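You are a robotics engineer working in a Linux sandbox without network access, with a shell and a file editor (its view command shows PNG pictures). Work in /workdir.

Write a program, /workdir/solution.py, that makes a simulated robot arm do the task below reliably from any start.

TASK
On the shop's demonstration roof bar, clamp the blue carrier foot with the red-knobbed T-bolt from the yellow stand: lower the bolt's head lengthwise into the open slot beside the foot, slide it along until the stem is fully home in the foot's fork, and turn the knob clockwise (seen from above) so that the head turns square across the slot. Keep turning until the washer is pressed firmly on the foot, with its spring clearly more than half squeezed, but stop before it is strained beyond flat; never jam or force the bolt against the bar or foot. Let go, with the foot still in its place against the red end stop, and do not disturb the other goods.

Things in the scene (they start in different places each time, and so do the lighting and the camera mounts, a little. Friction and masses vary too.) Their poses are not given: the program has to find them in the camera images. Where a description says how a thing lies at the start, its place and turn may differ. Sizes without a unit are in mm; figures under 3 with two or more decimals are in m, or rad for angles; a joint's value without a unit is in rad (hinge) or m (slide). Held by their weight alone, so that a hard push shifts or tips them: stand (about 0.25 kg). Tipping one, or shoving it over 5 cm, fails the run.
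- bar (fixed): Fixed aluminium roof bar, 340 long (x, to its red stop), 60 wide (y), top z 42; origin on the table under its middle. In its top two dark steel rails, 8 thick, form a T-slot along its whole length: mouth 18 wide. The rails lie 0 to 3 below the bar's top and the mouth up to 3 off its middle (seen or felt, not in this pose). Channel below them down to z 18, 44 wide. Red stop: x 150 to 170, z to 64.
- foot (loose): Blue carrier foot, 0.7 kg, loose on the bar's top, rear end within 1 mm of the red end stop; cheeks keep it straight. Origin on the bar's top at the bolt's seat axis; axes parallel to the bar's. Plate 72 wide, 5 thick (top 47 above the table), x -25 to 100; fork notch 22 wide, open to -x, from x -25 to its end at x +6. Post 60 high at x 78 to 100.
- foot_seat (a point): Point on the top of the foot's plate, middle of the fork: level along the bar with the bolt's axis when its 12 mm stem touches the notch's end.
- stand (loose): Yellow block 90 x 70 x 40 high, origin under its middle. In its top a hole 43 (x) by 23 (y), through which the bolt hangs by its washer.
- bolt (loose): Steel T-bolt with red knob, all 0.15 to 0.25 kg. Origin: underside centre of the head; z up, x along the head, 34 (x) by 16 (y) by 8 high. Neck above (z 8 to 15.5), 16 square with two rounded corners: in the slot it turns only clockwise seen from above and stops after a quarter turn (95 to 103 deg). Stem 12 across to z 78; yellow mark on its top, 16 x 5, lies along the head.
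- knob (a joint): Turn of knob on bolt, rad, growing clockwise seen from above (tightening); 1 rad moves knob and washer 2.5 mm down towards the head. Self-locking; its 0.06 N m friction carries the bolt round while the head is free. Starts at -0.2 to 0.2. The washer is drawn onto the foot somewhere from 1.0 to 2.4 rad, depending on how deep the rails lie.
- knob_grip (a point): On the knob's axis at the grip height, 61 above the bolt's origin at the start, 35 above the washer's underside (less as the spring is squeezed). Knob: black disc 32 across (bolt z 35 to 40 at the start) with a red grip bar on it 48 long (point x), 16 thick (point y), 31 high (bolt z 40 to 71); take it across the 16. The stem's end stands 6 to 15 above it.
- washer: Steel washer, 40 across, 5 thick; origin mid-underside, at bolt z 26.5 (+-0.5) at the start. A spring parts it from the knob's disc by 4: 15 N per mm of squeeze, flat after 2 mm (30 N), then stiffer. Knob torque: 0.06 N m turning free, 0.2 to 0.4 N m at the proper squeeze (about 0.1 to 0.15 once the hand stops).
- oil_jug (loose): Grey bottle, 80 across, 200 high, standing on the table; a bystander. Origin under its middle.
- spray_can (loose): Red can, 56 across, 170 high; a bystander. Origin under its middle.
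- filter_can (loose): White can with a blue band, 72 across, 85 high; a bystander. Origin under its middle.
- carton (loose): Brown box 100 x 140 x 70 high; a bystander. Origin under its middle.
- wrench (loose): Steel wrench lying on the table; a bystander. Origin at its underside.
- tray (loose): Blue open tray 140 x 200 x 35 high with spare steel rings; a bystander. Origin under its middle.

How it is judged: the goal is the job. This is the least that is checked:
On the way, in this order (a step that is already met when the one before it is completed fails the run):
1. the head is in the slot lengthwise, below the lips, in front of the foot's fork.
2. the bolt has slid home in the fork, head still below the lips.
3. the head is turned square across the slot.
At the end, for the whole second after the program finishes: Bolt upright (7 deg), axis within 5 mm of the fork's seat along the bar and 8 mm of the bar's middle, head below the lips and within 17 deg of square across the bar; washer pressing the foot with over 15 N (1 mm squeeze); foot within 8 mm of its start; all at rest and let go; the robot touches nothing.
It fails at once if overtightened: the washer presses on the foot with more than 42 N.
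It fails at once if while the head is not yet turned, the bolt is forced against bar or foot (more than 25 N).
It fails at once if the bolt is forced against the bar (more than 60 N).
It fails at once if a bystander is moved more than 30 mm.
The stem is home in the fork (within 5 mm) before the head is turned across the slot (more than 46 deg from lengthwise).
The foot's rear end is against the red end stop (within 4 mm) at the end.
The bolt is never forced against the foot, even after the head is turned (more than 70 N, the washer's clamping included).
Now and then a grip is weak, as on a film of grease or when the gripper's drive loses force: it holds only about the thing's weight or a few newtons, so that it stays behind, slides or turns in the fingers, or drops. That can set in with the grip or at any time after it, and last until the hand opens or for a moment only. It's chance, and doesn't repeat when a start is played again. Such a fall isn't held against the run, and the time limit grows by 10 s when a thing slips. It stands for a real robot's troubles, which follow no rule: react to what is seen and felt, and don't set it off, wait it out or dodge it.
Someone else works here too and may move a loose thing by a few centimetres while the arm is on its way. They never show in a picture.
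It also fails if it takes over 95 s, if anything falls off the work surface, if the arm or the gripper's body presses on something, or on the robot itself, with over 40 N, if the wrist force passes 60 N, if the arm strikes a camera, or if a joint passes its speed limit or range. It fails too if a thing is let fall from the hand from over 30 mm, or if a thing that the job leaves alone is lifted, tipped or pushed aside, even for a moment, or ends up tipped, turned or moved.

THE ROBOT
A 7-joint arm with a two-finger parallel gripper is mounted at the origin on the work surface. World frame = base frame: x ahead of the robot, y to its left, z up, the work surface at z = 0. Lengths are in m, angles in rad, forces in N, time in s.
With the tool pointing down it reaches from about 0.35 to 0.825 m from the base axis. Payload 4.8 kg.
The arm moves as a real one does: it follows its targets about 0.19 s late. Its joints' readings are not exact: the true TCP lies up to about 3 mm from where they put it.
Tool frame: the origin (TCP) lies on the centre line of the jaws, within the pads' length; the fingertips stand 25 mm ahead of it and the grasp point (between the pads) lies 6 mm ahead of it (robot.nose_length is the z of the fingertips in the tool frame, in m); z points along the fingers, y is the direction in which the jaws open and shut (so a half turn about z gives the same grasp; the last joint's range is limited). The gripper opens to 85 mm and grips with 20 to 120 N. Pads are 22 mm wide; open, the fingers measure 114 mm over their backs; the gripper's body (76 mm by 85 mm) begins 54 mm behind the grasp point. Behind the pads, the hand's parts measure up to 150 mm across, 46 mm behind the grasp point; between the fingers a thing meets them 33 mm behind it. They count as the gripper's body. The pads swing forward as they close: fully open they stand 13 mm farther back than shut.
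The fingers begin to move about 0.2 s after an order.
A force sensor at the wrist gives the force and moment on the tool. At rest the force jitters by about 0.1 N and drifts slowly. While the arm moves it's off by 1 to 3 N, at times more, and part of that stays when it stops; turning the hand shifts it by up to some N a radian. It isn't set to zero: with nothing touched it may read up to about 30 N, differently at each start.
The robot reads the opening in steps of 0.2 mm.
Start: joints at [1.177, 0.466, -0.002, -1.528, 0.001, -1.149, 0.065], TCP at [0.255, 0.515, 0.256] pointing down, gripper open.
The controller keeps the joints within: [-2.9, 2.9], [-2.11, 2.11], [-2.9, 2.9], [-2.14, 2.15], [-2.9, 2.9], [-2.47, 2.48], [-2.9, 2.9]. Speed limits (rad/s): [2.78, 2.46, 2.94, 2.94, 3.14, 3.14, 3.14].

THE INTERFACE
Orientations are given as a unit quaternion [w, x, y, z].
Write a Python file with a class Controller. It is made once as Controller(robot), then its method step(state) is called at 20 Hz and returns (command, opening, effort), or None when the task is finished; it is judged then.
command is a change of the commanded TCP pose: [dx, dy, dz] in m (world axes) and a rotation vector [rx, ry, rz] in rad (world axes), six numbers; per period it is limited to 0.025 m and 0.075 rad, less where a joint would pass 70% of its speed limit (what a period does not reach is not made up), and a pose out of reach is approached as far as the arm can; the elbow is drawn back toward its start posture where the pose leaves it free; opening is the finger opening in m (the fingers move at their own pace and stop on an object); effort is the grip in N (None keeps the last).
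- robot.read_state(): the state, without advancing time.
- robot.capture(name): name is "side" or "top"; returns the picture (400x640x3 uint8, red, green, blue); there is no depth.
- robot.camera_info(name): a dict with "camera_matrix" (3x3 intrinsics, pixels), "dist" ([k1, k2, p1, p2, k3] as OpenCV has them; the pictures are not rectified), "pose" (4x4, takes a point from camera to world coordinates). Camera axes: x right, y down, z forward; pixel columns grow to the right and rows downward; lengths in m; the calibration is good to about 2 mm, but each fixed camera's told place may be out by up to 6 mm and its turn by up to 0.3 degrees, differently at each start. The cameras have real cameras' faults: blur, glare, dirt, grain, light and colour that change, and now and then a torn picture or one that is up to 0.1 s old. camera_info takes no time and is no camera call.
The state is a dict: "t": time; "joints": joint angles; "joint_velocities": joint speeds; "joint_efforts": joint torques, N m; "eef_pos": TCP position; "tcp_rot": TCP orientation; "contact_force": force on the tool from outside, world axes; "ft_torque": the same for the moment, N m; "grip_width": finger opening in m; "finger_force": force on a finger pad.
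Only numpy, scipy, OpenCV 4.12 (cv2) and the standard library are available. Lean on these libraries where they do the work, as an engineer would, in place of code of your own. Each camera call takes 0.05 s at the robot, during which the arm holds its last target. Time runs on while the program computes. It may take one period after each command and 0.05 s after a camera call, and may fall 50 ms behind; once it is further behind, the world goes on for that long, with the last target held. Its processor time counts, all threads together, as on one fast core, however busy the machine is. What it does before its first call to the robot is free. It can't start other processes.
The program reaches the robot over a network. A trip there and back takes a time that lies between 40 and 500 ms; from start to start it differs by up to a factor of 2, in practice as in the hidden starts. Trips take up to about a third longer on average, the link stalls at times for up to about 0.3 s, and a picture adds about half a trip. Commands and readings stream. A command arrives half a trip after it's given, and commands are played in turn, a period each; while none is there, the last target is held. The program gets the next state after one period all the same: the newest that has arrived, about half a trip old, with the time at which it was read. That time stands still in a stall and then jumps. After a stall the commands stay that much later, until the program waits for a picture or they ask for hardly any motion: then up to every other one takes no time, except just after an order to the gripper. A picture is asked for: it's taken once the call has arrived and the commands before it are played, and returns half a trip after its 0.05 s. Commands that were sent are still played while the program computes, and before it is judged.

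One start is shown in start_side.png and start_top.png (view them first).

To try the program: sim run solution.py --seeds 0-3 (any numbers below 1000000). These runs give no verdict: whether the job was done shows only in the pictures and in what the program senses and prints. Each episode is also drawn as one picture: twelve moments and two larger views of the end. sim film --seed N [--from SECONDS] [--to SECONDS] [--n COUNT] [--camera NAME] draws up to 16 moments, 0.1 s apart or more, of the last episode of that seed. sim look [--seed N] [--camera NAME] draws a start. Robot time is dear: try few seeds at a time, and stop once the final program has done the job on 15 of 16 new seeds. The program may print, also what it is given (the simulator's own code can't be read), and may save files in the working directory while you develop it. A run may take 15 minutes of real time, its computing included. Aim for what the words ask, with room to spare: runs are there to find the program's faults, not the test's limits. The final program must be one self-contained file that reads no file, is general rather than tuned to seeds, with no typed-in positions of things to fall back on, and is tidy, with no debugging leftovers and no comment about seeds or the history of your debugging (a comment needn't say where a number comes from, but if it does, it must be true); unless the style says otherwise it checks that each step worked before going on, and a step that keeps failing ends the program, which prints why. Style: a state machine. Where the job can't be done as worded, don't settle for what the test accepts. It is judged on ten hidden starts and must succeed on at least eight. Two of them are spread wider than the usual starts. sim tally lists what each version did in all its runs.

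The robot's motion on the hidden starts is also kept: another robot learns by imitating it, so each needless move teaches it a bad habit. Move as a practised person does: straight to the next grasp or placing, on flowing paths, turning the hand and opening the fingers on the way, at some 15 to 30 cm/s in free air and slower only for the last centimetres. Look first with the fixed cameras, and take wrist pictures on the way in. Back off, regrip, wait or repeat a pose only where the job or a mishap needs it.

```bash
cd /workdir; ls -la; sim --help; nproc; python3 -V
```

View /workdir/start_side.png

View /workdir/start_top.png

```text
total 532
drwxr-xr-x  3 agent agent   4096 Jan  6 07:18 .
drwxr-xr-x 23 root  root    4096 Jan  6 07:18 ..
drwxr-xr-x  2 agent agent   4096 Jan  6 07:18 pics
-rw-r--r--  1 agent agent 290918 Jan  1  1970 start_side.png
-rw-r--r--  1 agent agent 235422 Jan  1  1970 start_top.png
usage: sim [-h] {run,look,film,tally} ...

positional arguments:
  {run,look,film,tally}

options:
  -h, --help            show this help message and exit
4
Python 3.13.15
```

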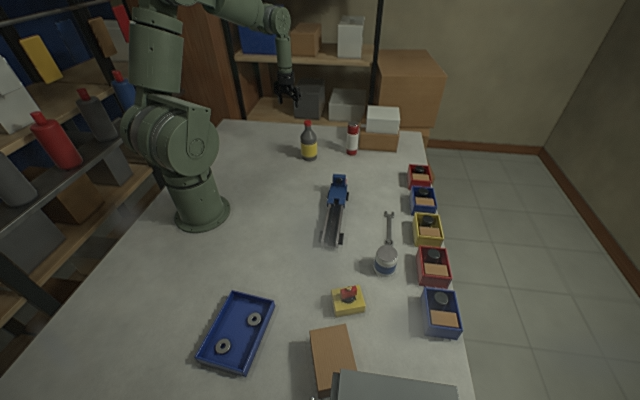

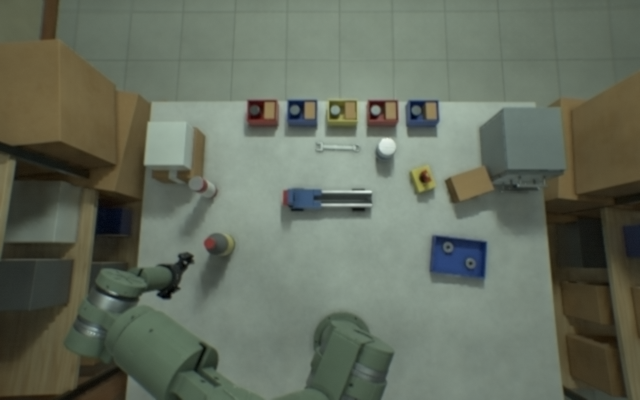

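```bash
cd /workdir; for c in run look film tally; do sim $c --help; done; ls -la pics; python3 -c "import scipy,cv2,numpy;print(scipy.__version__,cv2.__version__,numpy.__version__)"; pip list 2>/dev/null
```

```bash
cd /workdir; python3 -c "
import cv2
a=cv2.imread('start_top.png');b=cv2.imread('start_side.png');print(a.shape)
cv2.imwrite('/tmp/a.png',np:=cv2.resize(a[150:230,270:450],None,fx=8,fy=8,interpolation=cv2.INTER_CUBIC))
cv2.imwrite('/tmp/b.png',cv2.resize(b[165:325,290:410],None,fx=7,fy=7,interpolation=cv2.INTER_CUBIC))"
```

View /tmp/a.png

View /tmp/b.png

```text
usage: sim run [-h] [--seeds SEEDS] [--film] program

positional arguments:
  program

options:
  -h, --help     show this help message and exit
  --seeds SEEDS
  --film
usage: sim look [-h] [--seed SEED] [--camera CAMERA]

options:
  -h, --help       show this help message and exit
  --seed SEED
  --camera CAMERA
usage: sim film [-h] [--seed SEED] [--from START] [--to STOP] [--n N]
                [--camera CAMERA]

options:
  -h, --help       show this help message and exit
  --seed SEED
  --from START
  --to STOP
  --n N
  --camera CAMERA
usage: sim tally [-h] [program]

positional arguments:
  program

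options:
  -h, --help  show this help message and exit
total 8
drwxr-xr-x 2 agent agent 4096 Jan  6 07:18 .
drwxr-xr-x 3 agent agent 4096 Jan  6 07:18 ..
1.16.1 4.12.0 2.3.5
```

```text
(400, 640, 3)
```

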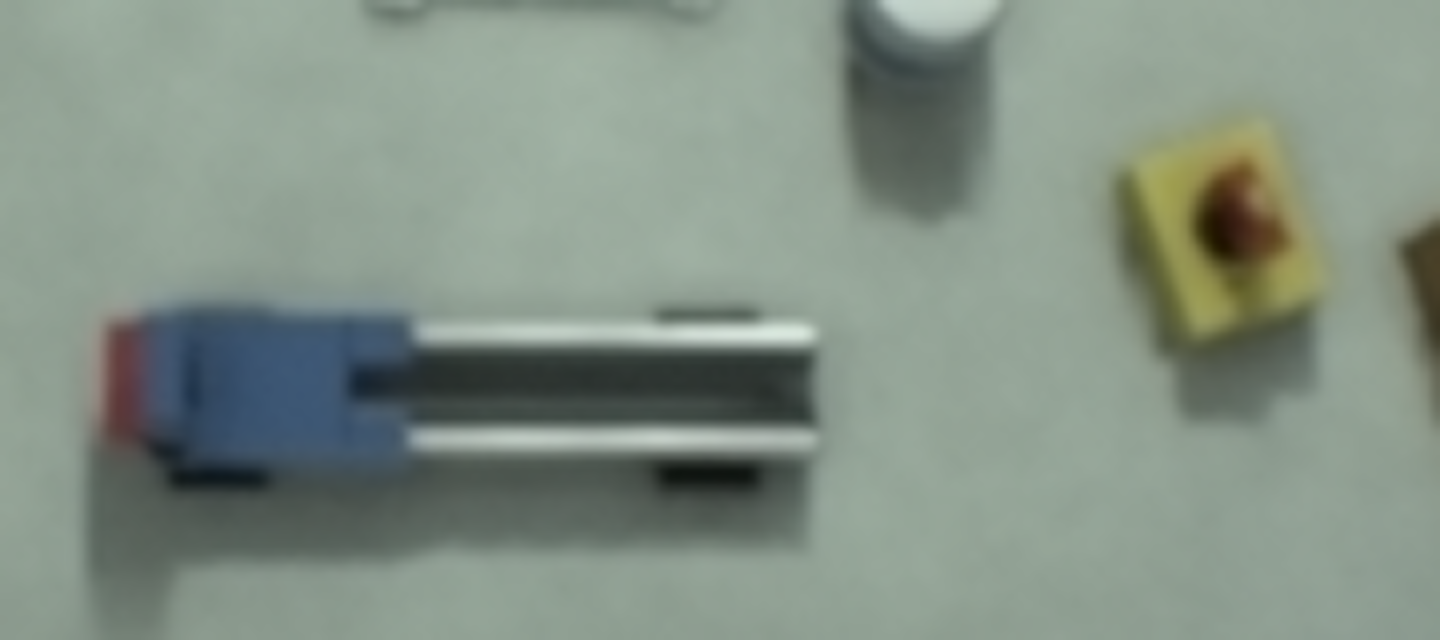

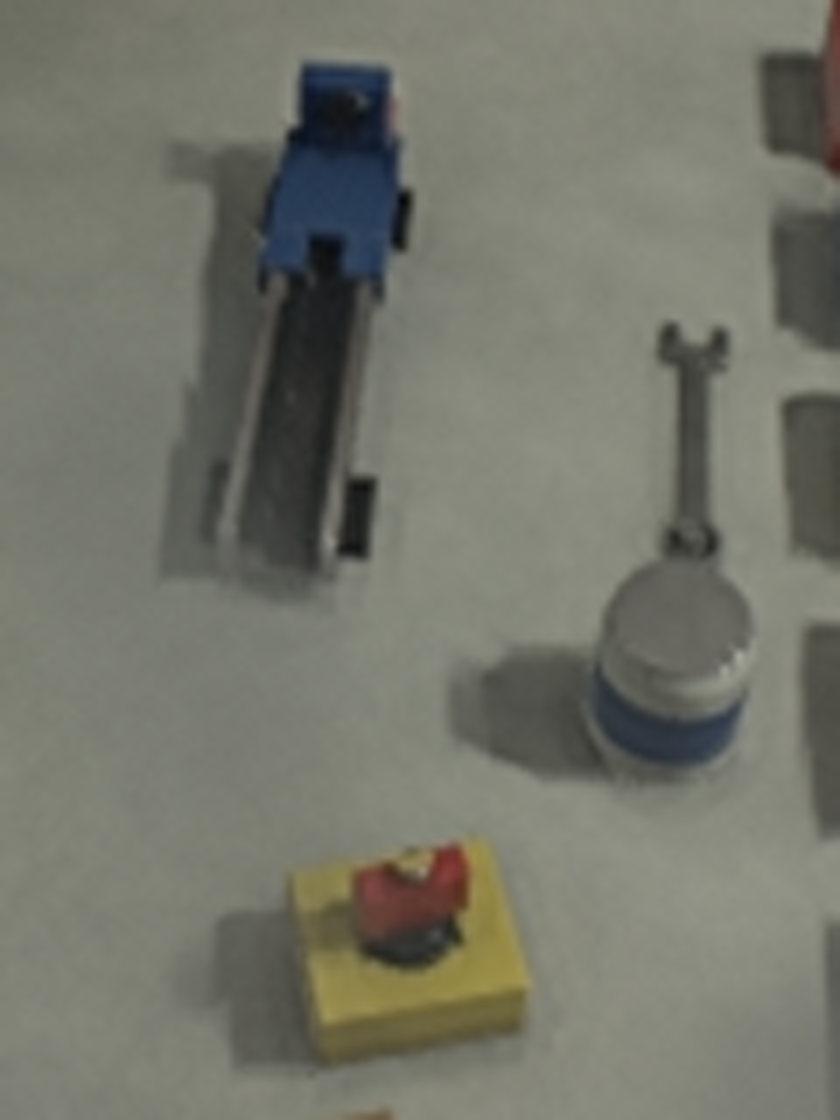

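```bash
mkdir -p /workdir/dev/d && cd /workdir && cat > dev/probe.py <<'E'
import numpy as np, pickle, time, os
class Controller:
    def __init__(s, robot):
        s.r=robot; s.n=0; s.log=[]
        s.d={'info':{c:robot.camera_info(c) for c in('side','top')},'img':[]}
        print([a for a in dir(robot) if not a.startswith('_')], robot.nose_length)
    def step(s, st):
        s.log.append(st); s.n+=1
        if s.n in (1,3):
            for c in('side','top'):
                t0=s.r.read_state()['t']
                s.d['img'].append((c,s.r.capture(c)))
                print(c,t0,s.r.read_state()['t'])
        if s.n>15:
            s.d['log']=s.log
            k=len(os.listdir('dev/d'))
            pickle.dump(s.d,open('dev/d/p%d.pkl'%time.time_ns(),'wb'))
            print([round(x['t'],3) for x in s.log])
            return None
        return np.zeros(6),0.085,None
E
time sim run dev/probe.py --seeds 0-1; ls dev/d pics
```

```text
seed 0: ran (2.78 s)
  peaks (forces smoothed over 0.04 s; joint_speed as a share of its limit): {'wrist_N': 0.04, 'joint_speed': 0.0}
  printed:
    ['MotionError', 'camera_info', 'capture', 'nose_length', 'read_state'] 0.025
    side 0.0 0.125
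    top 0.125 0.2667
    side 0.3833 0.5667
    top 0.5667 0.7167
    [0.0, 0.342, 0.383, 0.783, 0.825, 0.875, 0.933, 0.983, 1.025, 1.083, 1.117, 1.175, 1.233, 1.283, 1.325, 1.383]
seed 1: ran (2.63 s)
  peaks (forces smoothed over 0.04 s; joint_speed as a share of its limit): {'wrist_N': 0.03, 'joint_speed': 0.0}
  printed:
    ['MotionError', 'camera_info', 'capture', 'nose_length', 'read_state'] 0.025
    side 0.0 0.1
    top 0.1 0.2417
    side 0.3417 0.4833
    top 0.4833 0.6
    [0.0, 0.3, 0.342, 0.658, 0.708, 0.742, 0.808, 0.858, 0.908, 0.958, 1.008, 1.058, 1.108, 1.158, 1.208, 1.258]
seed 0 drawn, picture: /workdir/pics/film_2_0.png
seed 1 drawn, picture: /workdir/pics/film_2_1.png
2 run
dev/d:
p1799220013961164227.pkl
p1799220014110786492.pkl

pics:
film_2_0.png
film_2_1.png

real	0m7.676s
user	0m0.028s
sys	0m0.009s
```

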